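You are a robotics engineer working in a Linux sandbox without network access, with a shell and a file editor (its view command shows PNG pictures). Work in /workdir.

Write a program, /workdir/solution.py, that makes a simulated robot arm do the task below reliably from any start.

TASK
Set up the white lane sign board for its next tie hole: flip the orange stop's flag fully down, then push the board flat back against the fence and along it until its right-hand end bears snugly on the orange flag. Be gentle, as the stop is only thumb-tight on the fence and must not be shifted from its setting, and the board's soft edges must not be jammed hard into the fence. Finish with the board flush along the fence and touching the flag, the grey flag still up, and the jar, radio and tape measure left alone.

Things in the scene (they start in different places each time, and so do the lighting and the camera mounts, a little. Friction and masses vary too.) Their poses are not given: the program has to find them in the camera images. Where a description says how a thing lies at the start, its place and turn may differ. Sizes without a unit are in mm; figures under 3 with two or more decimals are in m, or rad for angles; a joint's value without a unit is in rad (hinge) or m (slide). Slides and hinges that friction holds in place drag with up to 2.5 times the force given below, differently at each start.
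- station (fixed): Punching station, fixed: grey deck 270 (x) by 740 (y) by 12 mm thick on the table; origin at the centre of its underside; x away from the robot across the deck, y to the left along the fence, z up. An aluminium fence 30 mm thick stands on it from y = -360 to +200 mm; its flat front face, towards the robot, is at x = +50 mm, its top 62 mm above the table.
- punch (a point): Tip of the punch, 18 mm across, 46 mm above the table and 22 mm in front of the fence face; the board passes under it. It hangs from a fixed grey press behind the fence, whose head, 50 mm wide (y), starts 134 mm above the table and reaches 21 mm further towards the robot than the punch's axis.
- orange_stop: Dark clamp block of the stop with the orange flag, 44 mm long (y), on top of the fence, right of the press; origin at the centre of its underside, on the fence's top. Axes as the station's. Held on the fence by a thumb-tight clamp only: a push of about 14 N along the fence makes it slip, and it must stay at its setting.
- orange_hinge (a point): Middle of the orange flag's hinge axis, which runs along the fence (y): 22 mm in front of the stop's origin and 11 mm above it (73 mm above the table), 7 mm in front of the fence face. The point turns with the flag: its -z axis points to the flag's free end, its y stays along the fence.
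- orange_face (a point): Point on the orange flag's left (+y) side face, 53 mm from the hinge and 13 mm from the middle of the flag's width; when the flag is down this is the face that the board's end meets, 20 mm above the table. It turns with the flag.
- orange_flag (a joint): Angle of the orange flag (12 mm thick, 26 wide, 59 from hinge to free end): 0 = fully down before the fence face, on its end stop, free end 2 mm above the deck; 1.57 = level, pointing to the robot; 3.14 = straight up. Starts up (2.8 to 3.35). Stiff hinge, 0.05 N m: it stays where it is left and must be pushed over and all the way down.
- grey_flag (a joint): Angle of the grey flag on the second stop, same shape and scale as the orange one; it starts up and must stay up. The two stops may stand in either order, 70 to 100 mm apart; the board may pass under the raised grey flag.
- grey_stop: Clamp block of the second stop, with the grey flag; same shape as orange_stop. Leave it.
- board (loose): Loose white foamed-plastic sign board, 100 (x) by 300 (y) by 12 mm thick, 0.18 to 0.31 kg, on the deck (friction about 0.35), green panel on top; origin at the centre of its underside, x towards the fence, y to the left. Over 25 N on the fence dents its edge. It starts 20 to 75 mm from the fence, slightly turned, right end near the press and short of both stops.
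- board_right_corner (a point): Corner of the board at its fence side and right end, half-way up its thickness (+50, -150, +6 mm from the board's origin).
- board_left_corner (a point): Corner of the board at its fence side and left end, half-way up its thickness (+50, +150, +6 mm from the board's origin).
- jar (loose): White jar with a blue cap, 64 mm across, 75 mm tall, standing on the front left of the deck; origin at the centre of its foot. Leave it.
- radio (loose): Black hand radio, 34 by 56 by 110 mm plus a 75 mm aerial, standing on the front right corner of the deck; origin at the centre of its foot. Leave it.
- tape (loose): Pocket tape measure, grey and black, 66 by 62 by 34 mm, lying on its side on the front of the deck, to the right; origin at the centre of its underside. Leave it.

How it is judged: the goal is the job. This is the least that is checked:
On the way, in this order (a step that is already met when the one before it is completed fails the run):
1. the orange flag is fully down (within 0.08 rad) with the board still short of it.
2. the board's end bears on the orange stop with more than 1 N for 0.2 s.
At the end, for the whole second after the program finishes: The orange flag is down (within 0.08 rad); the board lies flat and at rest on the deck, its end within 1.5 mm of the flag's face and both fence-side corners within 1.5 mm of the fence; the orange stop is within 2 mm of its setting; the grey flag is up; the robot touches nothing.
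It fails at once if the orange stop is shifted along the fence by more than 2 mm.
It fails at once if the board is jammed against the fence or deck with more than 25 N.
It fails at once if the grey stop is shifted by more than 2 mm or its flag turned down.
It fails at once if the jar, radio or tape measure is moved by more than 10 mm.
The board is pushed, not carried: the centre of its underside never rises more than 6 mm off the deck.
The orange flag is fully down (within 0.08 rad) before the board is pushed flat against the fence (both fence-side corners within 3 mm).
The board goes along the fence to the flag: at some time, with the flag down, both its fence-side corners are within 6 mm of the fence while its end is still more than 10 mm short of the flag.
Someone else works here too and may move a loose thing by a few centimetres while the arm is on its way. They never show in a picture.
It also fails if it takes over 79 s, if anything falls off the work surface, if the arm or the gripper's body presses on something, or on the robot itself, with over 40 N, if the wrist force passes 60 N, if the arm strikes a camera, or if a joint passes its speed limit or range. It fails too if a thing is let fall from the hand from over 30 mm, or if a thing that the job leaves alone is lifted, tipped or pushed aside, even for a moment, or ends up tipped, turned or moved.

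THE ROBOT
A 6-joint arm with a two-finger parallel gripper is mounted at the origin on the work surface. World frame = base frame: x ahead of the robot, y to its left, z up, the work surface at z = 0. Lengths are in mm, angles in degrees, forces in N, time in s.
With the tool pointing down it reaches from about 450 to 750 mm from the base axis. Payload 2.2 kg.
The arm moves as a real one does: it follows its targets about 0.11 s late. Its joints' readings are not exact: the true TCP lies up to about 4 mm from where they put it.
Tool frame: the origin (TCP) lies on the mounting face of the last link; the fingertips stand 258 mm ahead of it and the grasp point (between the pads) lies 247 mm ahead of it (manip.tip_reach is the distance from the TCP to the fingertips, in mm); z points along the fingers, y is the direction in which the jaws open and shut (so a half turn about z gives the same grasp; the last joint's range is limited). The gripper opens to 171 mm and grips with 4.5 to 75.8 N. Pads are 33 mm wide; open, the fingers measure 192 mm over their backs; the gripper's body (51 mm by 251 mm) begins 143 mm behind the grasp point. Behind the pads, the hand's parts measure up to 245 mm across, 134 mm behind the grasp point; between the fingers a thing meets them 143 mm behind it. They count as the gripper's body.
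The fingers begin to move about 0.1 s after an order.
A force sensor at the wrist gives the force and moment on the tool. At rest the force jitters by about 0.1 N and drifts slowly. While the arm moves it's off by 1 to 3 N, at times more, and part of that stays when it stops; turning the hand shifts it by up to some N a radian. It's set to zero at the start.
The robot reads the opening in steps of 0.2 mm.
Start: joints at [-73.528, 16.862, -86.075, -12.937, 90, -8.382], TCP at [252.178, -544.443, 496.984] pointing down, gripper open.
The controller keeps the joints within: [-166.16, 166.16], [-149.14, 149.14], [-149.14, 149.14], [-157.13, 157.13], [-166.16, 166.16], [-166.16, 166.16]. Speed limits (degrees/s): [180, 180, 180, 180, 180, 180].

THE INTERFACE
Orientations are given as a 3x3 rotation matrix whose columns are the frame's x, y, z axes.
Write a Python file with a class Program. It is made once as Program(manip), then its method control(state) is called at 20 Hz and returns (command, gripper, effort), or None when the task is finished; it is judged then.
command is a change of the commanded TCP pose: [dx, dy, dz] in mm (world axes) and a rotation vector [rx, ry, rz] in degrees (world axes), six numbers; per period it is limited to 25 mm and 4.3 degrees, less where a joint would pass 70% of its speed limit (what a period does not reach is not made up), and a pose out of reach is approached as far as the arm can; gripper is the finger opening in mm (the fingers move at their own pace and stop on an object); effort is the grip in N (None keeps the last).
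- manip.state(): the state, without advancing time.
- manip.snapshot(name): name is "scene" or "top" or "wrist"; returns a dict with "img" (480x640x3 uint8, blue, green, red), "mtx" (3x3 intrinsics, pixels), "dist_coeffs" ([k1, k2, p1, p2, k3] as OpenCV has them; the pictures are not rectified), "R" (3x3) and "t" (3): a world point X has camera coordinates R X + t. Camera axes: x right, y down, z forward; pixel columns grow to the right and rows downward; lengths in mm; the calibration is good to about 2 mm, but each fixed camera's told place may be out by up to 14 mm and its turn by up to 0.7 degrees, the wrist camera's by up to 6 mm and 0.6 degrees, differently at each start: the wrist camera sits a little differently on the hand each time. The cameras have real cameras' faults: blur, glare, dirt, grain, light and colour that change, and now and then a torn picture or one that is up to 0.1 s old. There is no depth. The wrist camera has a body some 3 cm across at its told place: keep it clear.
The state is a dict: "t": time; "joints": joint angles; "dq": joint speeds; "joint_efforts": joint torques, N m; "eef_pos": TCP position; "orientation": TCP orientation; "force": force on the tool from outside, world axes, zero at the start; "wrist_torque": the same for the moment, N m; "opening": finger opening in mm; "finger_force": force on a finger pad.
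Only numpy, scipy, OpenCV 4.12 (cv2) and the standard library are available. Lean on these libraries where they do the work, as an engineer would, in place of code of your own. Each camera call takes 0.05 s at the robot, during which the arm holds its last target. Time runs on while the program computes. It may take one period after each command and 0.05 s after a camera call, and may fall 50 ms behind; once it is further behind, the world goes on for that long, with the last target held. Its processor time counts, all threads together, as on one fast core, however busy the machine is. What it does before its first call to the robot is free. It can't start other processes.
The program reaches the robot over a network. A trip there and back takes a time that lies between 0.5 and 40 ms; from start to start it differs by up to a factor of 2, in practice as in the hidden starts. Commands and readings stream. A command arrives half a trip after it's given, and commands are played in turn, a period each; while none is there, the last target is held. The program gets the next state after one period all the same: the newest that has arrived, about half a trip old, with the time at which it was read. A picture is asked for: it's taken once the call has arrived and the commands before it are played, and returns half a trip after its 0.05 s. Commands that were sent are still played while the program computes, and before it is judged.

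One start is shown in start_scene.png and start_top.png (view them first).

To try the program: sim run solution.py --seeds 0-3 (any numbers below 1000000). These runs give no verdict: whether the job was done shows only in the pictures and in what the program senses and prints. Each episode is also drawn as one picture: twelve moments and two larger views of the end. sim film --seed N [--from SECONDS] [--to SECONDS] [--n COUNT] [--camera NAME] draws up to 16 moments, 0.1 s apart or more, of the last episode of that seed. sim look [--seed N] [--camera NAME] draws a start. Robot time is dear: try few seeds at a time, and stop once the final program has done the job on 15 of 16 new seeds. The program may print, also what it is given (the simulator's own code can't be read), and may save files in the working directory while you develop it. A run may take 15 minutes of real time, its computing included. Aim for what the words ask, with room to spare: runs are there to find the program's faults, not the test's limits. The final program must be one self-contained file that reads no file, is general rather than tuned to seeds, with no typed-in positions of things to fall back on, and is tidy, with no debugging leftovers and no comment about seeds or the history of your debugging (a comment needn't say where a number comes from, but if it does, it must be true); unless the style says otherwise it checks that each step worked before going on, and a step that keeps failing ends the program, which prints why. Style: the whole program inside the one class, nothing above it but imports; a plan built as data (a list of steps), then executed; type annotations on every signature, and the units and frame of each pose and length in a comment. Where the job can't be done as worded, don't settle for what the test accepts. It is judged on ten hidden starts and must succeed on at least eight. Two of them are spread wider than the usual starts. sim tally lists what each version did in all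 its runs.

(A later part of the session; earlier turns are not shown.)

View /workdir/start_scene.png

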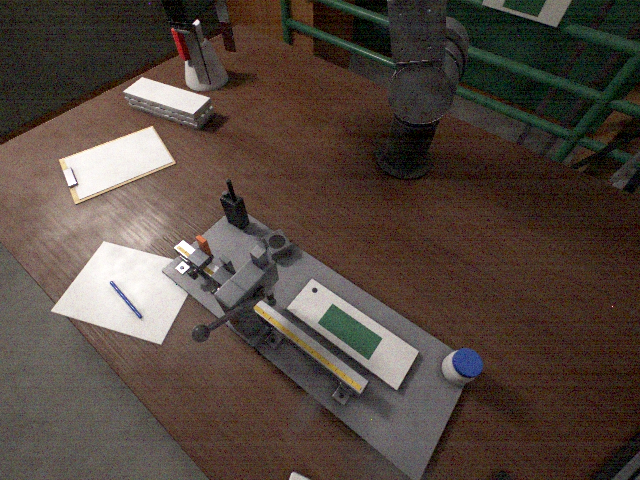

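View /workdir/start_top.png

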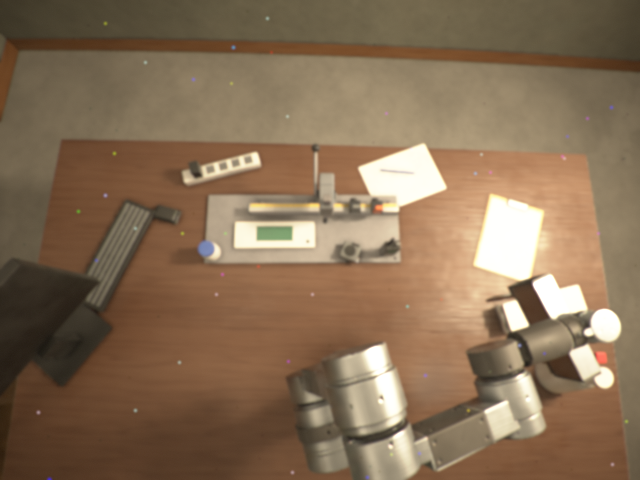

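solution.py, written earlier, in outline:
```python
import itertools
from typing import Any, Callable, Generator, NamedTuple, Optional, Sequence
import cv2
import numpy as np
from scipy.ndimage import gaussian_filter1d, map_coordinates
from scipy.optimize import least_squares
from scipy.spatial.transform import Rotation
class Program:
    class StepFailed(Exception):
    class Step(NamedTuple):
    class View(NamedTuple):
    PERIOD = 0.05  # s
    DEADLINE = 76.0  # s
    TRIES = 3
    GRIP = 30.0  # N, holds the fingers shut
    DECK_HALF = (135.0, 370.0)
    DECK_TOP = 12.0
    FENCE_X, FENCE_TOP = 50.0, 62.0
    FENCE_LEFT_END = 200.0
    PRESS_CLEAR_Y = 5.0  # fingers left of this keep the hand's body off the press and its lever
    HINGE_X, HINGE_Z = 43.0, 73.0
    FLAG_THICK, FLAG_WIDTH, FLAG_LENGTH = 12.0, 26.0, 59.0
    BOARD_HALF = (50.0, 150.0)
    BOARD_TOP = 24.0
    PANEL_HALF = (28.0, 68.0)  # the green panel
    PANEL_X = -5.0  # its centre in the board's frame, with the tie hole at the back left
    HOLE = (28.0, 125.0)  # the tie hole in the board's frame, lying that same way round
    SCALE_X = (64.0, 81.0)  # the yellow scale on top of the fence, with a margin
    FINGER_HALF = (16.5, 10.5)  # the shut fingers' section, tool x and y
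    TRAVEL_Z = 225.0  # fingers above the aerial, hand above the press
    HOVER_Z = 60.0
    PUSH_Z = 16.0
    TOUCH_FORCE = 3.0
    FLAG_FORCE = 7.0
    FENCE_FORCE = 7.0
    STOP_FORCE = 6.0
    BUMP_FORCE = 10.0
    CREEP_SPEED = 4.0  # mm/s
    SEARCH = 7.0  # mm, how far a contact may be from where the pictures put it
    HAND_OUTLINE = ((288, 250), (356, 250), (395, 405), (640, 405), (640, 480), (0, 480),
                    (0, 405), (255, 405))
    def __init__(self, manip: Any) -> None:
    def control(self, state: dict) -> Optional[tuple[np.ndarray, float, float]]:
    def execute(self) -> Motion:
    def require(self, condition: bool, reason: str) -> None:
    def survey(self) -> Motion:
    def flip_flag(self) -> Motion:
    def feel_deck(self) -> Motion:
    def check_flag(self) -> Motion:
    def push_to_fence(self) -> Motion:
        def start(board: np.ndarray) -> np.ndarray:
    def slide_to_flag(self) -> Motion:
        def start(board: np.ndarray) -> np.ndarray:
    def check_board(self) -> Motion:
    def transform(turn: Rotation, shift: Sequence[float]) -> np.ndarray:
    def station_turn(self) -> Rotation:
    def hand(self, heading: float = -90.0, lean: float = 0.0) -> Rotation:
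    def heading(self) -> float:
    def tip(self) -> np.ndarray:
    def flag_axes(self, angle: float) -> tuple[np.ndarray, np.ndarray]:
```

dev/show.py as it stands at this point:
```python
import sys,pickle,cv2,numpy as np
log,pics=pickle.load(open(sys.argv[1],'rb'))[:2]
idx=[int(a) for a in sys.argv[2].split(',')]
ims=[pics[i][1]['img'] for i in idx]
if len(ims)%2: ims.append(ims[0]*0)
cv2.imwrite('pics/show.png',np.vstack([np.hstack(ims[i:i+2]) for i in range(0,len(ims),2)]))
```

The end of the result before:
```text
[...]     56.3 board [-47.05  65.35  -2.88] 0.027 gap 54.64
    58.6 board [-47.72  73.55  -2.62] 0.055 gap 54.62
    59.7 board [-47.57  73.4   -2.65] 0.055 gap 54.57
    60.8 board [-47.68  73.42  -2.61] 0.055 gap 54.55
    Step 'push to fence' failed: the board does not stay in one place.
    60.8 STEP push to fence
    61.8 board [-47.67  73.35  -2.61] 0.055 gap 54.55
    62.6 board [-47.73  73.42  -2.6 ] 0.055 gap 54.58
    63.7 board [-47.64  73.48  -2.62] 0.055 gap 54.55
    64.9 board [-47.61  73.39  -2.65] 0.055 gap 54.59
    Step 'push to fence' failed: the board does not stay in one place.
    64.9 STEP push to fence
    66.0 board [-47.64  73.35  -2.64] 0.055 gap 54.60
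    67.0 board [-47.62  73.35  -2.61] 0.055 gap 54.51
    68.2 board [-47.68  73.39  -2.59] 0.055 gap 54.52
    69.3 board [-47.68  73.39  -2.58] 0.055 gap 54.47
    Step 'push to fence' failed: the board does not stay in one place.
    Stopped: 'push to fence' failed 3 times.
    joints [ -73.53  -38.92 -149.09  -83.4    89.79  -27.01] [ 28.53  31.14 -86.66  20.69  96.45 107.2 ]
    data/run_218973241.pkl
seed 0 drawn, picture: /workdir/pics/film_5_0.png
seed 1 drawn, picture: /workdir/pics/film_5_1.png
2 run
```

```bash
cd /workdir; cat > dev/lib.py <<'E'
import sys;sys.path.insert(0,'.')
import pickle,glob,numpy as np,cv2
from solution import Program
np.set_printoptions(precision=2,suppress=True,linewidth=200)
class M:
    tip_reach=258.5
    def state(s): return dict(orientation=np.eye(3),eef_pos=np.zeros(3),t=0)
    def snapshot(s,n): return s.c
def load(f):
    D=pickle.load(open(f,'rb')); m=M(); P=Program(m); V=[]; I=[]
    for n,c in D['shots']:
        c=dict(c); c['img']=cv2.imdecode(c['img'],1); m.c=c; V.append(P.take_view(n)); I.append(c)
    P.station=D['station']; P.camera_error=D['err']; P.flag_y=D['flag_y']
    return D,P,V,I
def sheet(ims,n=3):
    ims=list(ims)+[ims[0]*0]*(-len(ims)%n)
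    cv2.imwrite('pics/show.png',np.vstack([np.hstack(ims[i:i+n]) for i in range(0,len(ims),n)]))
E
python3 - <<'E'
exec(open('dev/lib.py').read())
out=[]
for f in sorted(glob.glob('data/run_*')):
    D,P,V,I=load(f); print([v.camera for v in V])
    flat,o=P.outline(P.DECK_HALF,10.)
    for i in (2,3,5,6,7,0):
        v=V[i]; im=cv2.undistort(I[i]['img'],I[i]['mtx'],I[i]['dist_coeffs'])
        pts=np.c_[flat,flat[:,0]*0+12]; fo,px,n=P.find_edges(v,pts,o,4)
        r=((P.project(P.projection(v,P.station),pts)[fo]-px)*n).sum(1)+P.camera_error[v.camera][6]
        print(i,[ (int(k.sum()),round(np.median(r[k]),2)) for d in ([-1,0],[1,0],[0,-1],[0,1]) for k in [(o[fo]==d).all(1)] if k.any()])
        for p,e in zip(px,r): cv2.circle(im,tuple(np.int32(p+.5)),2,(0,200,0) if abs(e)<.7 else (255,0,255),-1)
        out.append(im)
sheet(out)
E
```

View /workdir/pics/show.png

```text
['scene', 'top', 'wrist', 'wrist', 'scene', 'wrist', 'wrist', 'wrist', 'scene', 'wrist', 'wrist', 'scene', 'wrist', 'scene', 'scene', 'wrist', 'wrist', 'scene', 'wrist', 'scene', 'wrist']
2 [(71, np.float64(0.19)), (52, np.float64(-0.06)), (16, np.float64(-0.06)), (19, np.float64(-0.06))]
3 [(54, np.float64(0.12)), (19, np.float64(0.12))]
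5 [(63, np.float64(-0.1)), (13, np.float64(0.4))]
6 [(24, np.float64(-0.11)), (16, np.float64(-0.36))]
7 [(17, np.float64(0.48)), (15, np.float64(-0.77)), (24, np.float64(5.98))]
0 [(67, np.float64(-0.08)), (65, np.float64(-0.58)), (19, np.float64(-0.08)), (24, np.float64(-0.08))]
['scene', 'top', 'wrist', 'wrist', 'scene', 'wrist', 'wrist', 'wrist', 'wrist', 'wrist', 'scene', 'wrist', 'wrist', 'scene', 'wrist', 'scene', 'wrist', 'scene', 'scene', 'wrist', 'wrist', 'scene', 'wrist', 'scene', 'wrist', 'scene', 'scene', 'wrist', 'wrist', 'scene', 'wrist', 'scene', 'wrist', 'scene']
2 [(71, np.float64(0.12)), (58, np.float64(0.12)), (18, np.float64(-0.13)), (19, np.float64(0.12))]
3 [(54, np.float64(0.04)), (18, np.float64(0.04))]
5 [(61, np.float64(0.07)), (14, np.float64(0.32))]
6 [(24, np.float64(-0.22)), (26, np.float64(-0.22))]
7 [(15, np.float64(0.39)), (24, np.float64(-0.36))]
0 [(54, np.float64(-0.08)), (58, np.float64(-1.58)), (19, np.float64(-0.08)), (23, np.float64(-0.08))]
```

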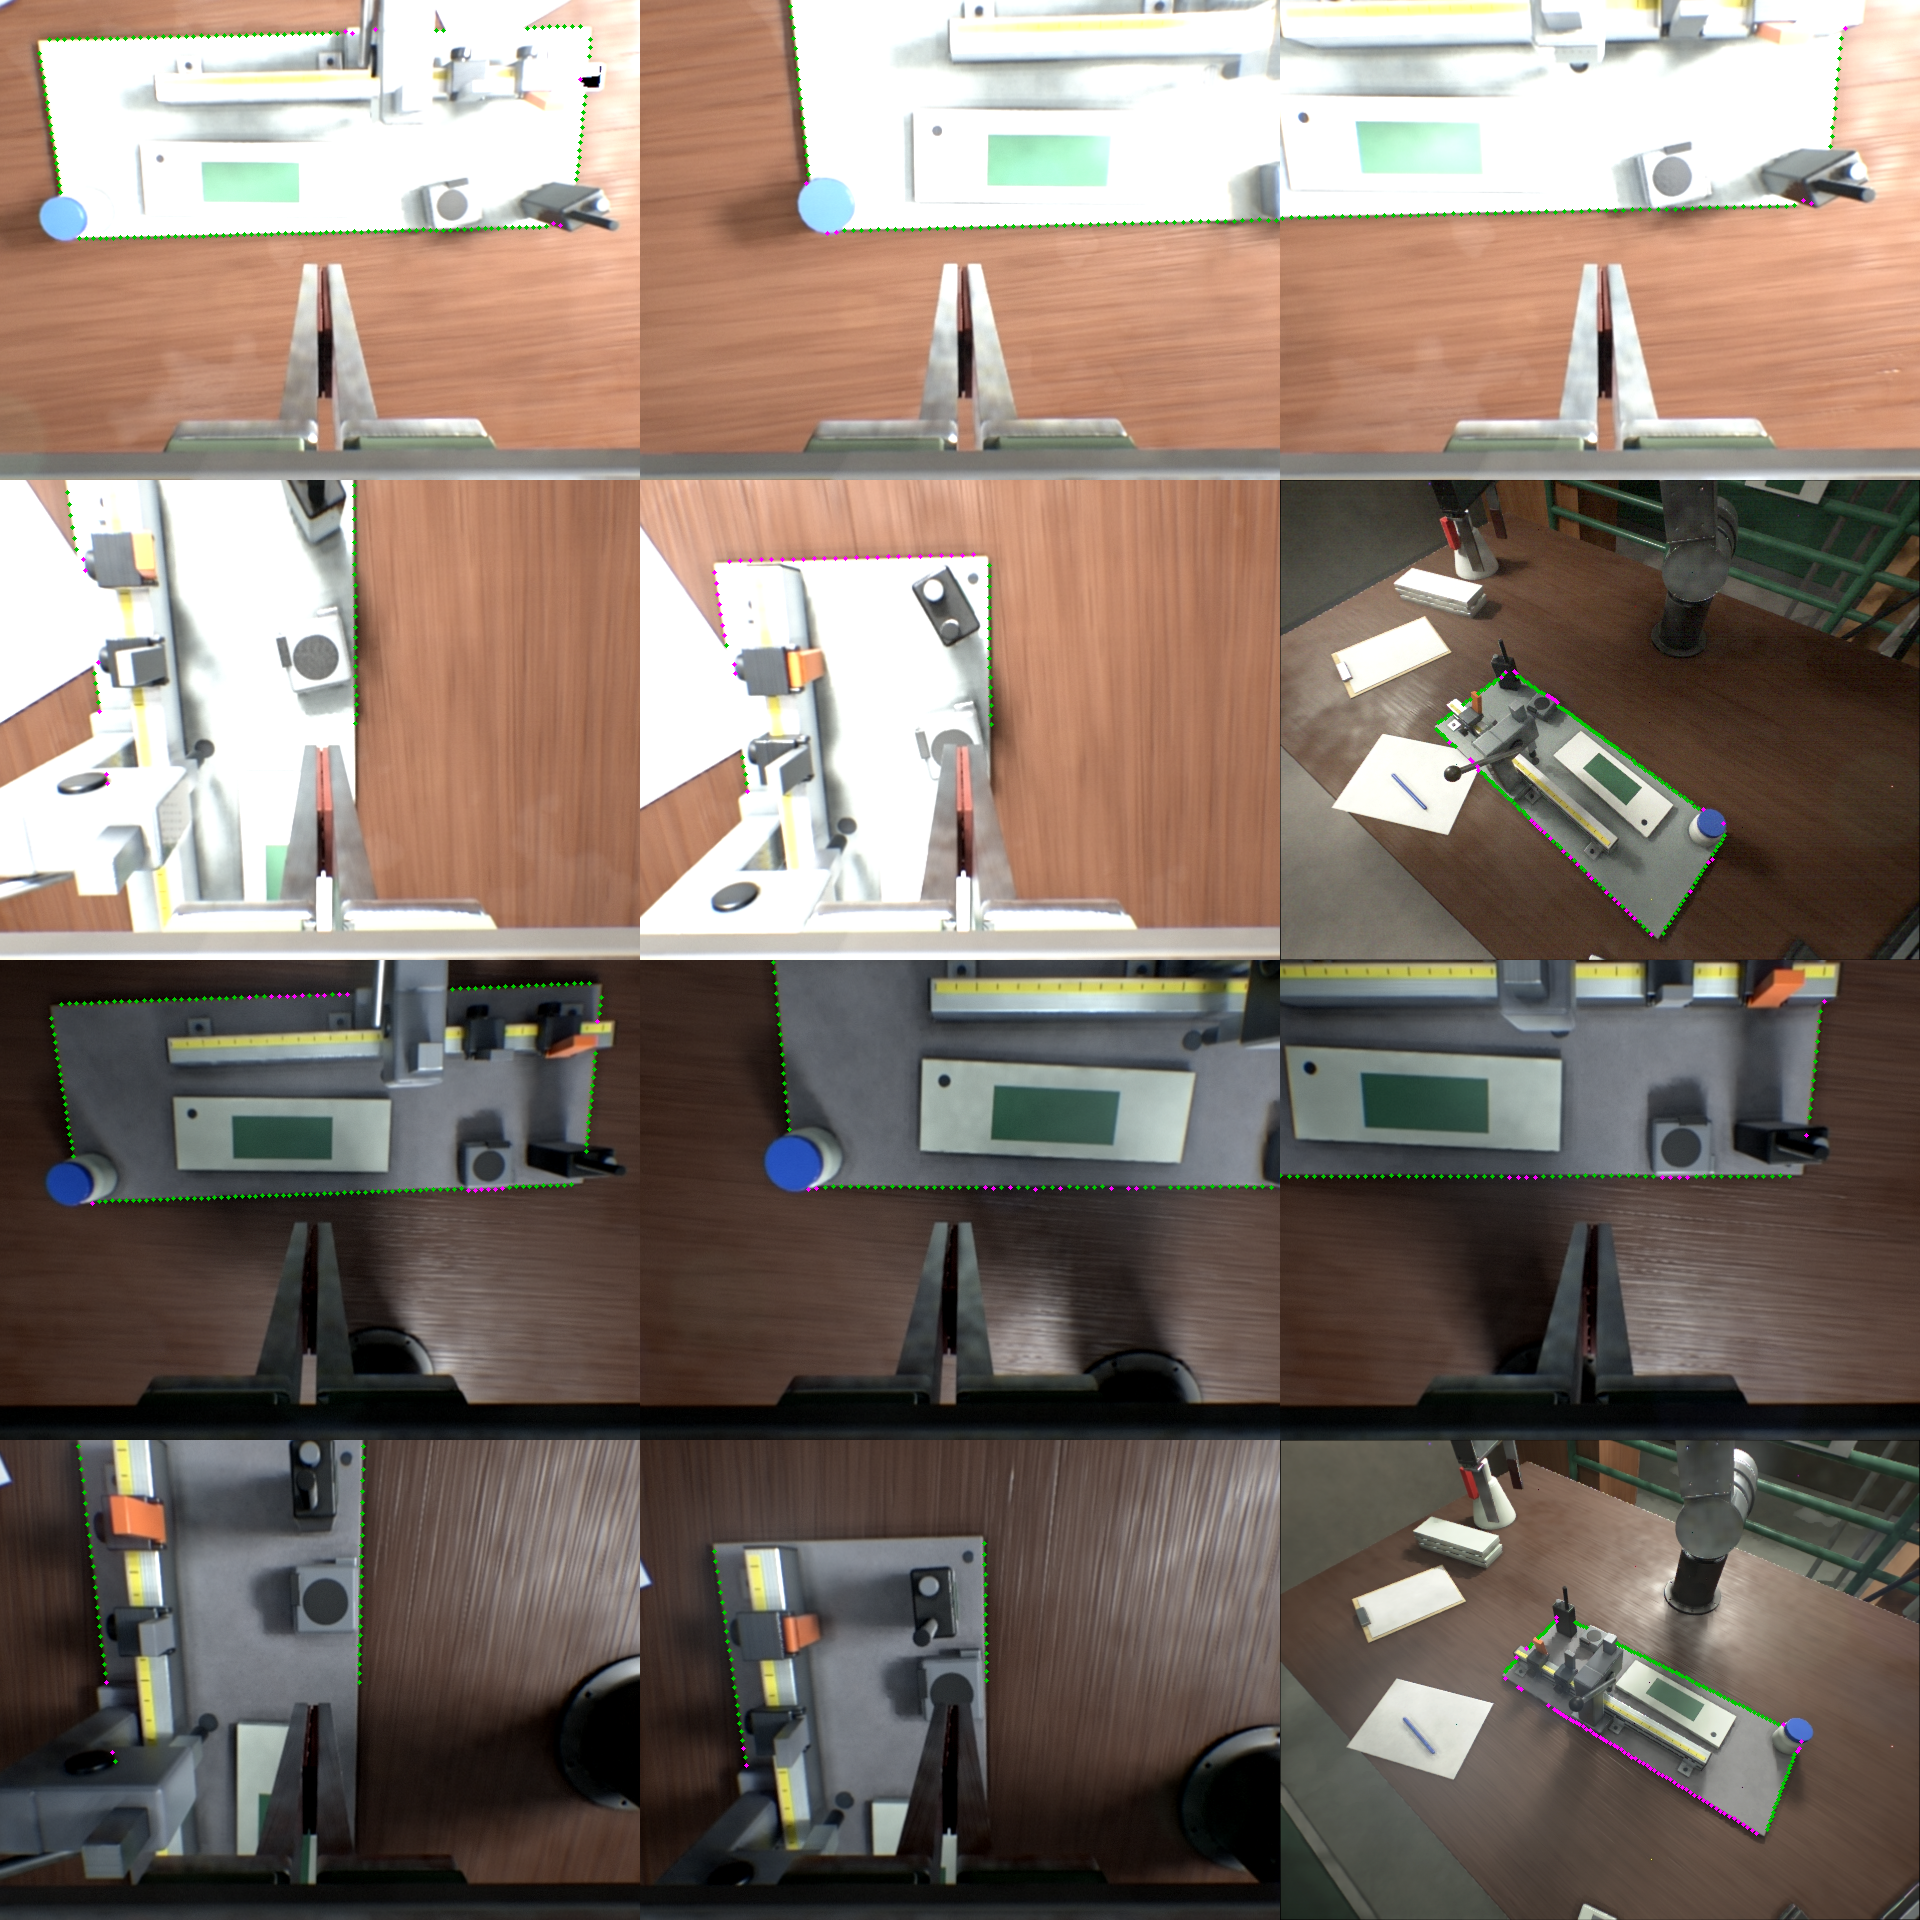

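```bash
cd /workdir; python3 - <<'E'
exec(open('dev/lib.py').read())
import matplotlib; matplotlib.use('Agg'); import matplotlib.pyplot as plt
out=[]
Tc=np.eye(4)
for f in sorted(glob.glob('data/run_*')):
    D,P,V,I=load(f)
    for idx in ([2,3,5,7,0],[2,7,0],[2,3,5,6,7,0]):
        P.fit_deck([V[i] for i in idx]); print(idx,P.station,P.camera_error['wrist'])
    print(P.find_flag([V[7]],[P.flag_y],np.arange(0,197,8.)))
    # told camera in tool
    Rct=np.array([[-0.001,-0.972,-0.236],[1,-0.001,0],[0,-0.236,0.972]]); pc=np.array([83.986,.342,19.761])
    from scipy.spatial.transform import Rotation as Ro
    e=P.camera_error['wrist']; im=cv2.undistort(I[2]['img'],I[2]['mtx'],I[2]['dist_coeffs'])
    big=cv2.resize(im[240:420,240:400],None,fx=4,fy=4,interpolation=cv2.INTER_CUBIC); red=cv2.resize(np.clip(128+600*V[2].redness,0,255).astype('u1')[240:420,240:400],None,fx=4,fy=4); red=cv2.merge([red]*3)
    for z in (258.5,220,180,150):
      for y in (-10.5,10.5):
        c=Ro.from_rotvec(e[3:6],degrees=True).apply(Rct.T@(np.array([16.5,y,z])-pc))+e[:3]; u=V[2].mtx@c; u=u[:2]/u[2]
        cv2.circle(big,tuple(np.int32((u-240+.5)*4)),3,(0,255,0),-1)
    out+=[big,red]
sheet(out,4)
D=pickle.load(open(sorted(glob.glob('data/run_*'))[0],'rb'));L=D['log']
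fig,a=plt.subplots(3,1,figsize=(18,12),sharex=True)
a[0].plot(L[:,0],L[:,7:10]);a[1].plot(L[:,0],L[:,4:7]-L[:,1:4]);a[1].set_ylim(-3,3);a[2].plot(L[:,0],L[:,1:4]);a[0].set_xlim(10,56)
for x in a:x.grid()
plt.tight_layout();plt.savefig('pics/plot.png')
E
```

View /workdir/pics/show.png

```text
Traceback (most recent call last):
  File "<stdin>", line 2, in <module>
ModuleNotFoundError: No module named 'matplotlib'
```

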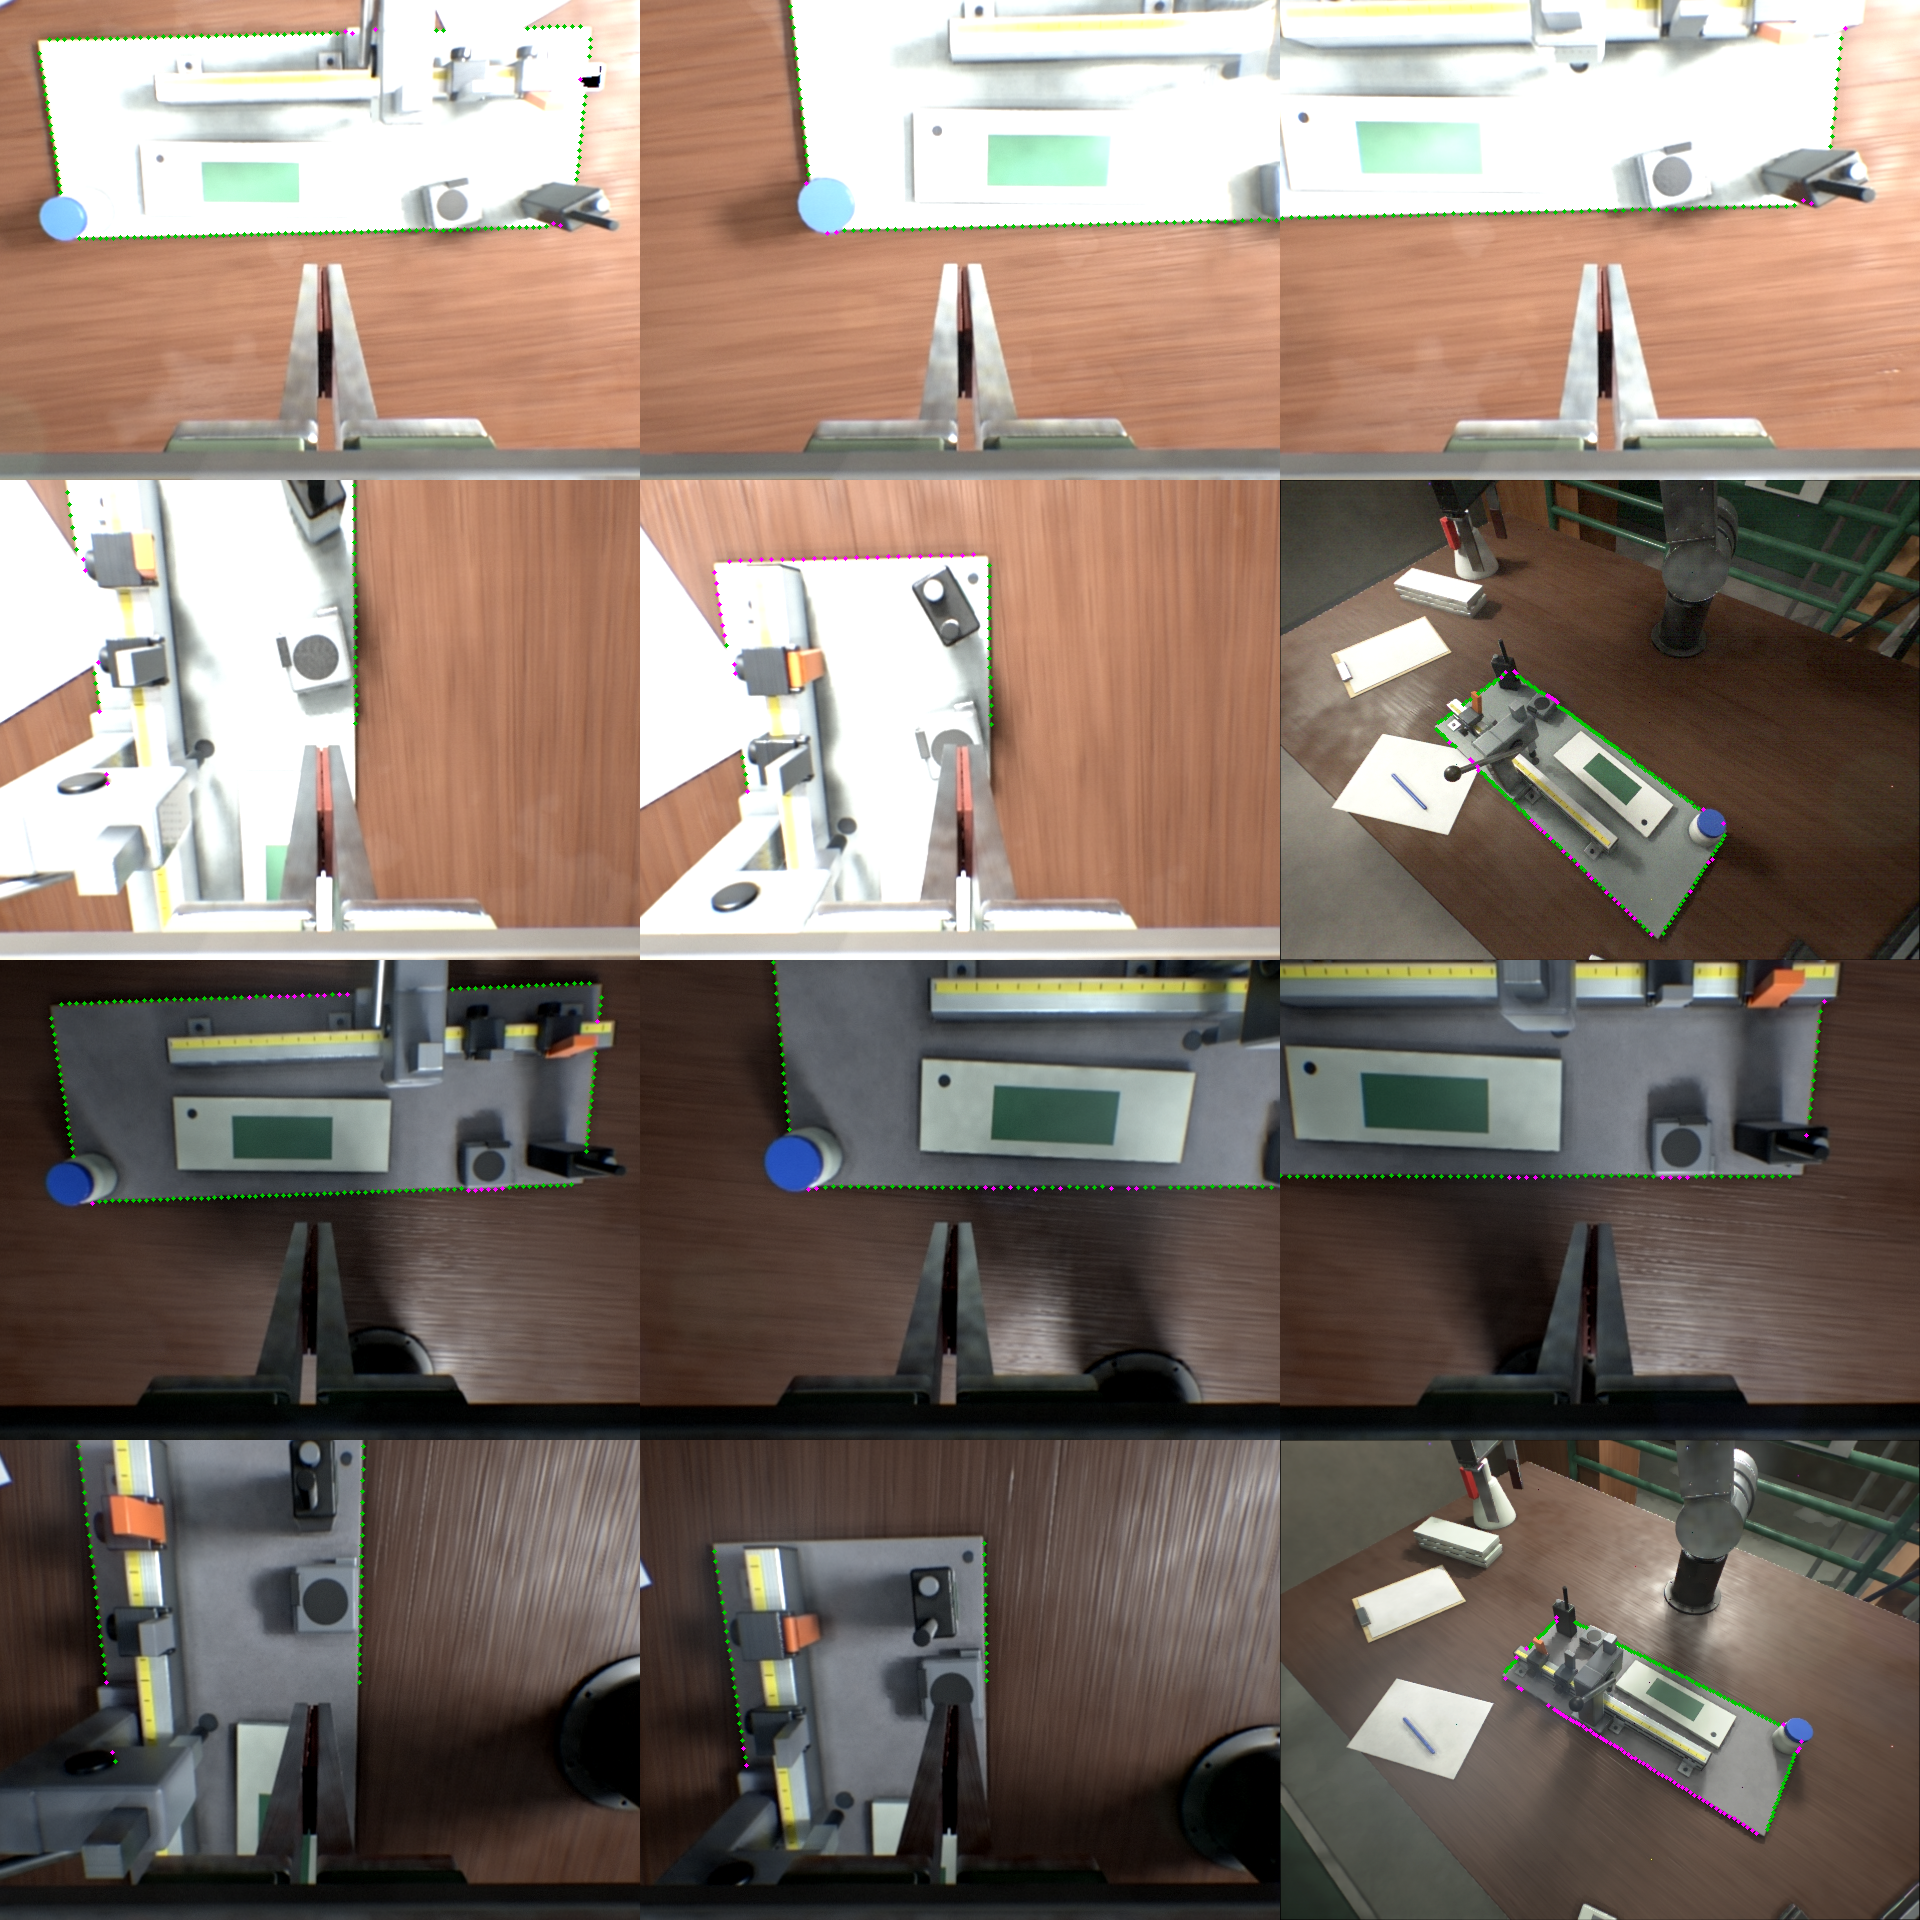

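```bash
cd /workdir; cat >> dev/lib.py <<'E'
def plot(t,Y,t0,t1,lo,hi,h=300,w=1800,step=1):
    im=np.full((h,w,3),255,'u1'); X=lambda t:((t-t0)/(t1-t0)*w); Z=lambda y:(hi-y)/(hi-lo)*h
    for a in np.arange(np.ceil(t0),t1): cv2.line(im,(int(X(a)),0),(int(X(a)),h),(225,)*3); cv2.putText(im,'%d'%a,(int(X(a)),h-3),0,.35,0)
    for a in np.arange(lo,hi,step): cv2.line(im,(0,int(Z(a))),(w,int(Z(a))),(225,)*3); cv2.putText(im,'%g'%a,(0,int(Z(a))),0,.35,0)
    for y,c in zip(Y.T,[(0,0,255),(0,150,0),(255,0,0)]): cv2.polylines(im,[np.int32(np.c_[X(t),np.clip(Z(y),-5,h+5)])],False,c,1,cv2.LINE_AA)
    return im
E
python3 - <<'E'
exec(open('dev/lib.py').read())
out=[]
for f in sorted(glob.glob('data/run_*')):
    D,P,V,I=load(f)
    for idx in ([2,3,5,7,0],[2,7,0],[2,3,5,6,7,0]):
        P.fit_deck([V[i] for i in idx]); print(idx,P.station,P.camera_error['wrist'])
    print(P.find_flag([V[7]],[P.flag_y-5,P.flag_y],np.arange(0,197,8.)))
    Rct=np.array([[-0.001,-0.972,-0.236],[1,-0.001,0],[0,-0.236,0.972]]); pc=np.array([83.986,.342,19.761])
    from scipy.spatial.transform import Rotation as Ro
    e=P.camera_error['wrist']; im=cv2.undistort(I[2]['img'],I[2]['mtx'],I[2]['dist_coeffs'])
    big=cv2.resize(im[240:420,240:400],None,fx=3,fy=3,interpolation=cv2.INTER_CUBIC); red=cv2.resize(np.clip(128+600*V[2].redness,0,255).astype('u1')[240:420,240:400],None,fx=3,fy=3); red=cv2.merge([red]*3)
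    for z in (258.5,220,180,150):
      for y in (-10.5,10.5):
        c=Ro.from_rotvec(e[3:6],degrees=True).apply(Rct.T@(np.array([16.5,y,z])-pc))+e[:3]; u=V[2].mtx@c; u=u[:2]/u[2]
        cv2.circle(big,tuple(np.int32((u-240+.5)*3)),2,(0,255,0),-1)
    out+=[big,red]
D=pickle.load(open(sorted(glob.glob('data/run_*'))[0],'rb'));L=D['log']
cv2.imwrite('pics/show.png',np.vstack([np.hstack(out),plot(L[:,0],L[:,7:10],10,54,-10,10,400,1920,2),plot(L[:,0],L[:,4:7]-L[:,1:4],10,54,-3,3,300,1920)]))
E
```

View /workdir/pics/show.png

```text
[2, 3, 5, 7, 0] [607.96   0.62   0.05  -5.98] [-1.39  3.97  1.82 -0.12  0.11 -1.34  1.13]
[2, 7, 0] [607.43   2.81   0.04  -5.45] [ 0.77  1.79  0.83 -0.26 -0.01 -0.84  1.02]
[2, 3, 5, 6, 7, 0] [607.88   0.75   0.07  -5.96] [-0.95  3.86  1.65 -0.12  0.08 -1.34  1.12]
(np.float64(-270.0), np.float64(2.0))
[2, 3, 5, 7, 0] [446.24 104.2   -0.16   4.56] [-7.47  3.49  4.82 -0.13  0.43 -1.38  1.59]
[2, 7, 0] [444.09 109.14  -2.3    5.65] [-3.36 -1.49  0.79 -0.44  0.24 -0.3   1.46]
[2, 3, 5, 6, 7, 0] [446.26 104.35  -0.06   4.57] [-6.93  3.07  4.74 -0.17  0.4  -1.37  1.63]
(np.float64(-285.0), np.float64(2.0))
```

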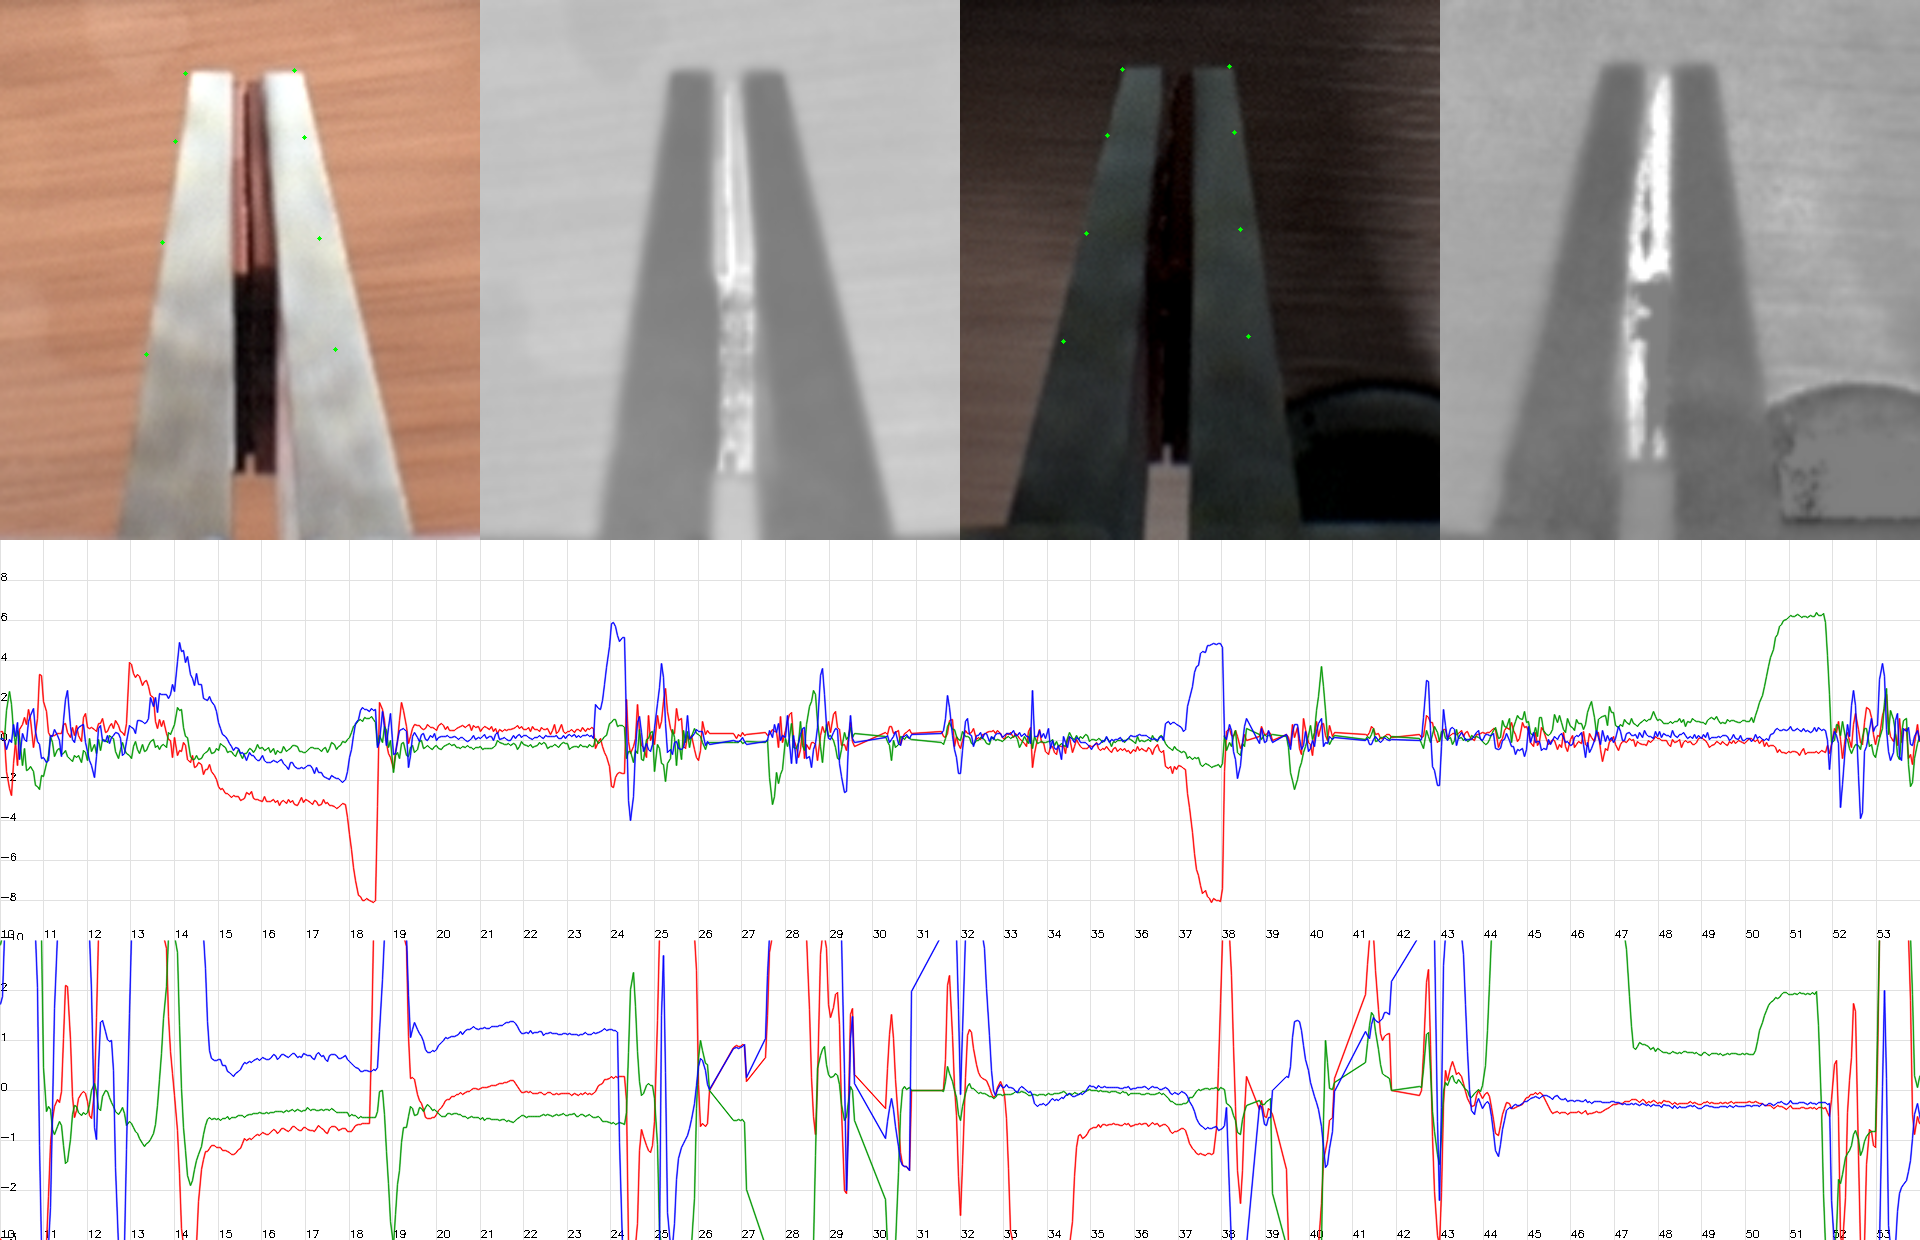

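```bash
cd /workdir; python3 - <<'E'
exec(open('dev/lib.py').read())
from scipy.optimize import least_squares
log,pics=pickle.load(open(glob.glob('data/p1_*')[0],'rb'))
Q=np.radians([s['joints'] for s,_,_ in log]);X=np.array([s['eef_pos'] for s,_,_ in log]);Z=np.array([s['orientation'][:,2] for s,_,_ in log])
def fk(p):
    h,a2,a3,d,d5,d6=p;t2=Q[:,1];t3=t2-Q[:,2];t4=t3+Q[:,3]
    r=a2*np.sin(t2)+a3*np.sin(t3)+d5*np.sin(t4);z=h+a2*np.cos(t2)+a3*np.cos(t3)+d5*np.cos(t4)
    return np.c_[r*np.cos(Q[:,0])-d*np.sin(Q[:,0]),r*np.sin(Q[:,0])+d*np.cos(Q[:,0]),z]+d6*Z
r=least_squares(lambda p:(fk(p)-X).ravel(),[284,408,376,120,102,94]);print(r.x,abs(r.fun).max())
D=pickle.load(open(sorted(glob.glob('data/run_*'))[1],'rb'));L=D['log']
for l in L[(L[:,0]>55)&(L[:,0]<60)][::4]:print(l)
print(L[::25,[0,1,2,3,12]])
E
```

View /workdir/pics/film_5_1.png

```text
[319.22 314.66 287.18  87.45 222.44  59.07] 3.410605131648481e-13
[  55.04  -96.06 -241.66  225.    -75.51 -250.22  224.59   -0.65    0.13    0.46  -33.99  -16.73 -122.62  -15.85   89.93   64.55    0.39]
[  55.24 -100.   -240.    225.    -97.55 -240.79  225.53   -0.93    0.46   -0.52  -34.95  -22.18 -125.97  -13.92   89.95   52.23    0.39]
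[  55.44 -100.   -240.    225.   -100.14 -239.81  225.17   -0.21   -0.04    0.36  -35.12  -22.72 -126.29  -13.63   89.99   50.37    0.39]
[  56.06 -100.05 -240.02  224.97  -99.4  -240.63  225.97    0.      0.09    0.24  -35.16  -22.57 -126.07  -13.59   90.01   50.29    0.39]
[  56.26 -100.05 -240.02  224.97  -99.37 -240.66  226.01    0.12    0.02    0.19  -35.16  -22.56 -126.06  -13.59   90.01   50.29    0.39]
[  56.67 -101.52 -207.66  221.64  -99.34 -239.4   225.96    0.01   -2.63    0.14  -34.99  -22.69 -126.14  -13.56   89.98   50.58    0.39]
[  56.87 -106.35 -133.17  211.77 -101.98 -196.26  220.03    0.66   -0.37    1.61  -29.92  -26.87 -129.51  -12.67   90.     55.76    0.39]
[  57.07 -111.26  -57.45  201.75 -106.12 -121.54  211.43    0.48   -0.43    0.44  -19.54  -32.51 -133.94  -11.68   90.02   65.97    0.39]
[  57.27 -116.17   18.27  191.72 -111.31  -45.56  201.33   -0.12    1.7    -1.68   -7.29  -34.38 -136.68  -12.49   90.02   78.16    0.39]
[  57.47 -119.32   66.87  185.28 -116.1    28.89  192.01   -0.21    1.22    0.8     5.48  -31.83 -137.66  -16.06   90.05   90.8     0.39]
[  57.67 -119.46   68.99  165.69 -120.88   67.77  184.06   -0.71    1.41   -0.67   12.08  -28.61 -137.62  -18.84   90.09   97.21    0.39]
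[  57.87 -119.46   68.99  116.33 -115.75   69.8   161.96    0.23   -0.25    1.11   12.35  -25.61 -141.77  -26.87   90.03   97.75    0.39]
[  58.07 -119.46   68.99   68.79 -116.84   69.86  111.57   -2.27   -0.64   -0.83   12.42  -16.33 -148.42  -42.1    89.99   97.89    0.39]
[  58.27 -119.46   68.99   60.   -106.28   73.92   74.82    0.59    1.04   -3.07   12.93   -3.53 -148.9   -54.06   89.88   98.47    0.39]
[  58.47 -119.46   68.99   60.   -102.94   75.17   71.45   -0.14   -0.29    0.98   13.09   -1.81 -148.9   -56.04   89.84   98.57    0.39]
[  59.18 -111.44   76.11   66.1  -104.15   75.2    70.71    0.26   -0.43    0.24   13.15   -1.81 -149.07  -56.15   89.8    98.61    0.39]
[  59.38 -120.14   76.86   60.   -105.57   80.06   67.92   -0.56   -0.36    0.51   13.95   -0.87 -149.07  -56.97   89.8    99.4     0.39]
[  59.58 -120.14   76.86   60.   -106.92   82.96   65.75    0.2     0.08    0.25   14.43   -0.25 -149.08  -57.45   89.8    99.84    0.39]
[[   0.   -235.03 -647.26  232.4   -86.66]
 [   1.93 -150.46 -269.82  324.3  -111.  ]
 [   3.17  -90.     -0.    390.    -93.37]
 [   5.17 -110.    170.    280.   -113.06]
 [   6.83 -130.   -130.    280.   -122.07]
 [   8.29 -100.94 -151.76  240.03 -126.13]
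 [  10.07  -10.81 -204.13  209.93 -126.75]
 [  11.32   90.09 -276.53  153.02 -113.81]
 [  12.57   53.06 -276.52  116.48 -123.33]
 [  13.82    1.13 -284.28   55.76 -136.77]
 [  15.07   13.31 -283.47   31.   -134.81]
 [  16.32   18.31 -283.47   31.   -133.86]
 [  17.57   23.31 -283.47   31.   -132.91]
 [  18.82   -0.18 -281.74   25.   -136.  ]
 [  20.07   -5.   -280.     16.97 -128.35]
 [  21.32   -5.   -280.     13.59 -128.37]
 [  22.57   -5.   -280.     10.97 -128.41]
 [  23.82  -27.39 -270.57  225.   -111.2 ]
 [  25.28  -41.37 -250.96  213.48 -125.4 ]
 [  26.53   90.09 -276.53  159.06 -113.02]
 [  27.78   56.79 -276.55  115.58 -122.57]
 [  29.03    0.56 -284.25   59.56 -136.61]
 [  30.28   13.11 -283.47   31.   -134.7 ]
 [  31.53   18.11 -283.47   31.   -133.77]
 [  32.78   23.11 -283.47   31.   -132.82]
 [  34.03    1.64 -282.46   27.51 -135.54]
 [  35.28   -5.   -280.     16.87 -128.21]
 [  36.53   -5.   -280.     13.18 -128.24]
 [  37.78   -5.   -280.     10.05 -128.28]
 [  39.03  -27.39 -270.57  225.   -110.98]
 [  40.49  -40.83 -251.36  214.12 -125.23]
 [  41.74   90.09 -276.53  159.06 -113.02]
 [  42.99   56.79 -276.55  115.58 -122.57]
 [  44.24    0.56 -284.25   59.56 -136.6 ]
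 [  45.49   13.11 -283.47   31.   -134.7 ]
 [  46.74   18.11 -283.47   31.   -133.76]
 [  47.99   23.11 -283.47   31.   -132.82]
 [  49.24    1.68 -282.46   27.51 -135.53]
 [  50.49   -5.   -280.     17.07 -128.21]
 [  51.74   -5.   -280.     13.64 -128.23]
 [  52.99   -5.   -280.     10.13 -128.27]
 [  54.24   -5.   -280.    222.75 -116.06]
 [  55.49 -100.   -240.    225.   -126.26]
 [  57.37 -118.24   50.18  187.49 -137.4 ]
 [  59.13 -107.79   75.79   68.66 -149.07]
 [  60.8  -105.02   83.16   67.74 -149.08]
 [  63.31 -120.15   76.7    60.   -149.08]
 [  65.85 -105.51   83.16   67.29 -149.08]
 [  67.97 -120.05   76.66   60.   -149.08]
 [  70.22 -105.14   83.    166.4  -143.31]]
```

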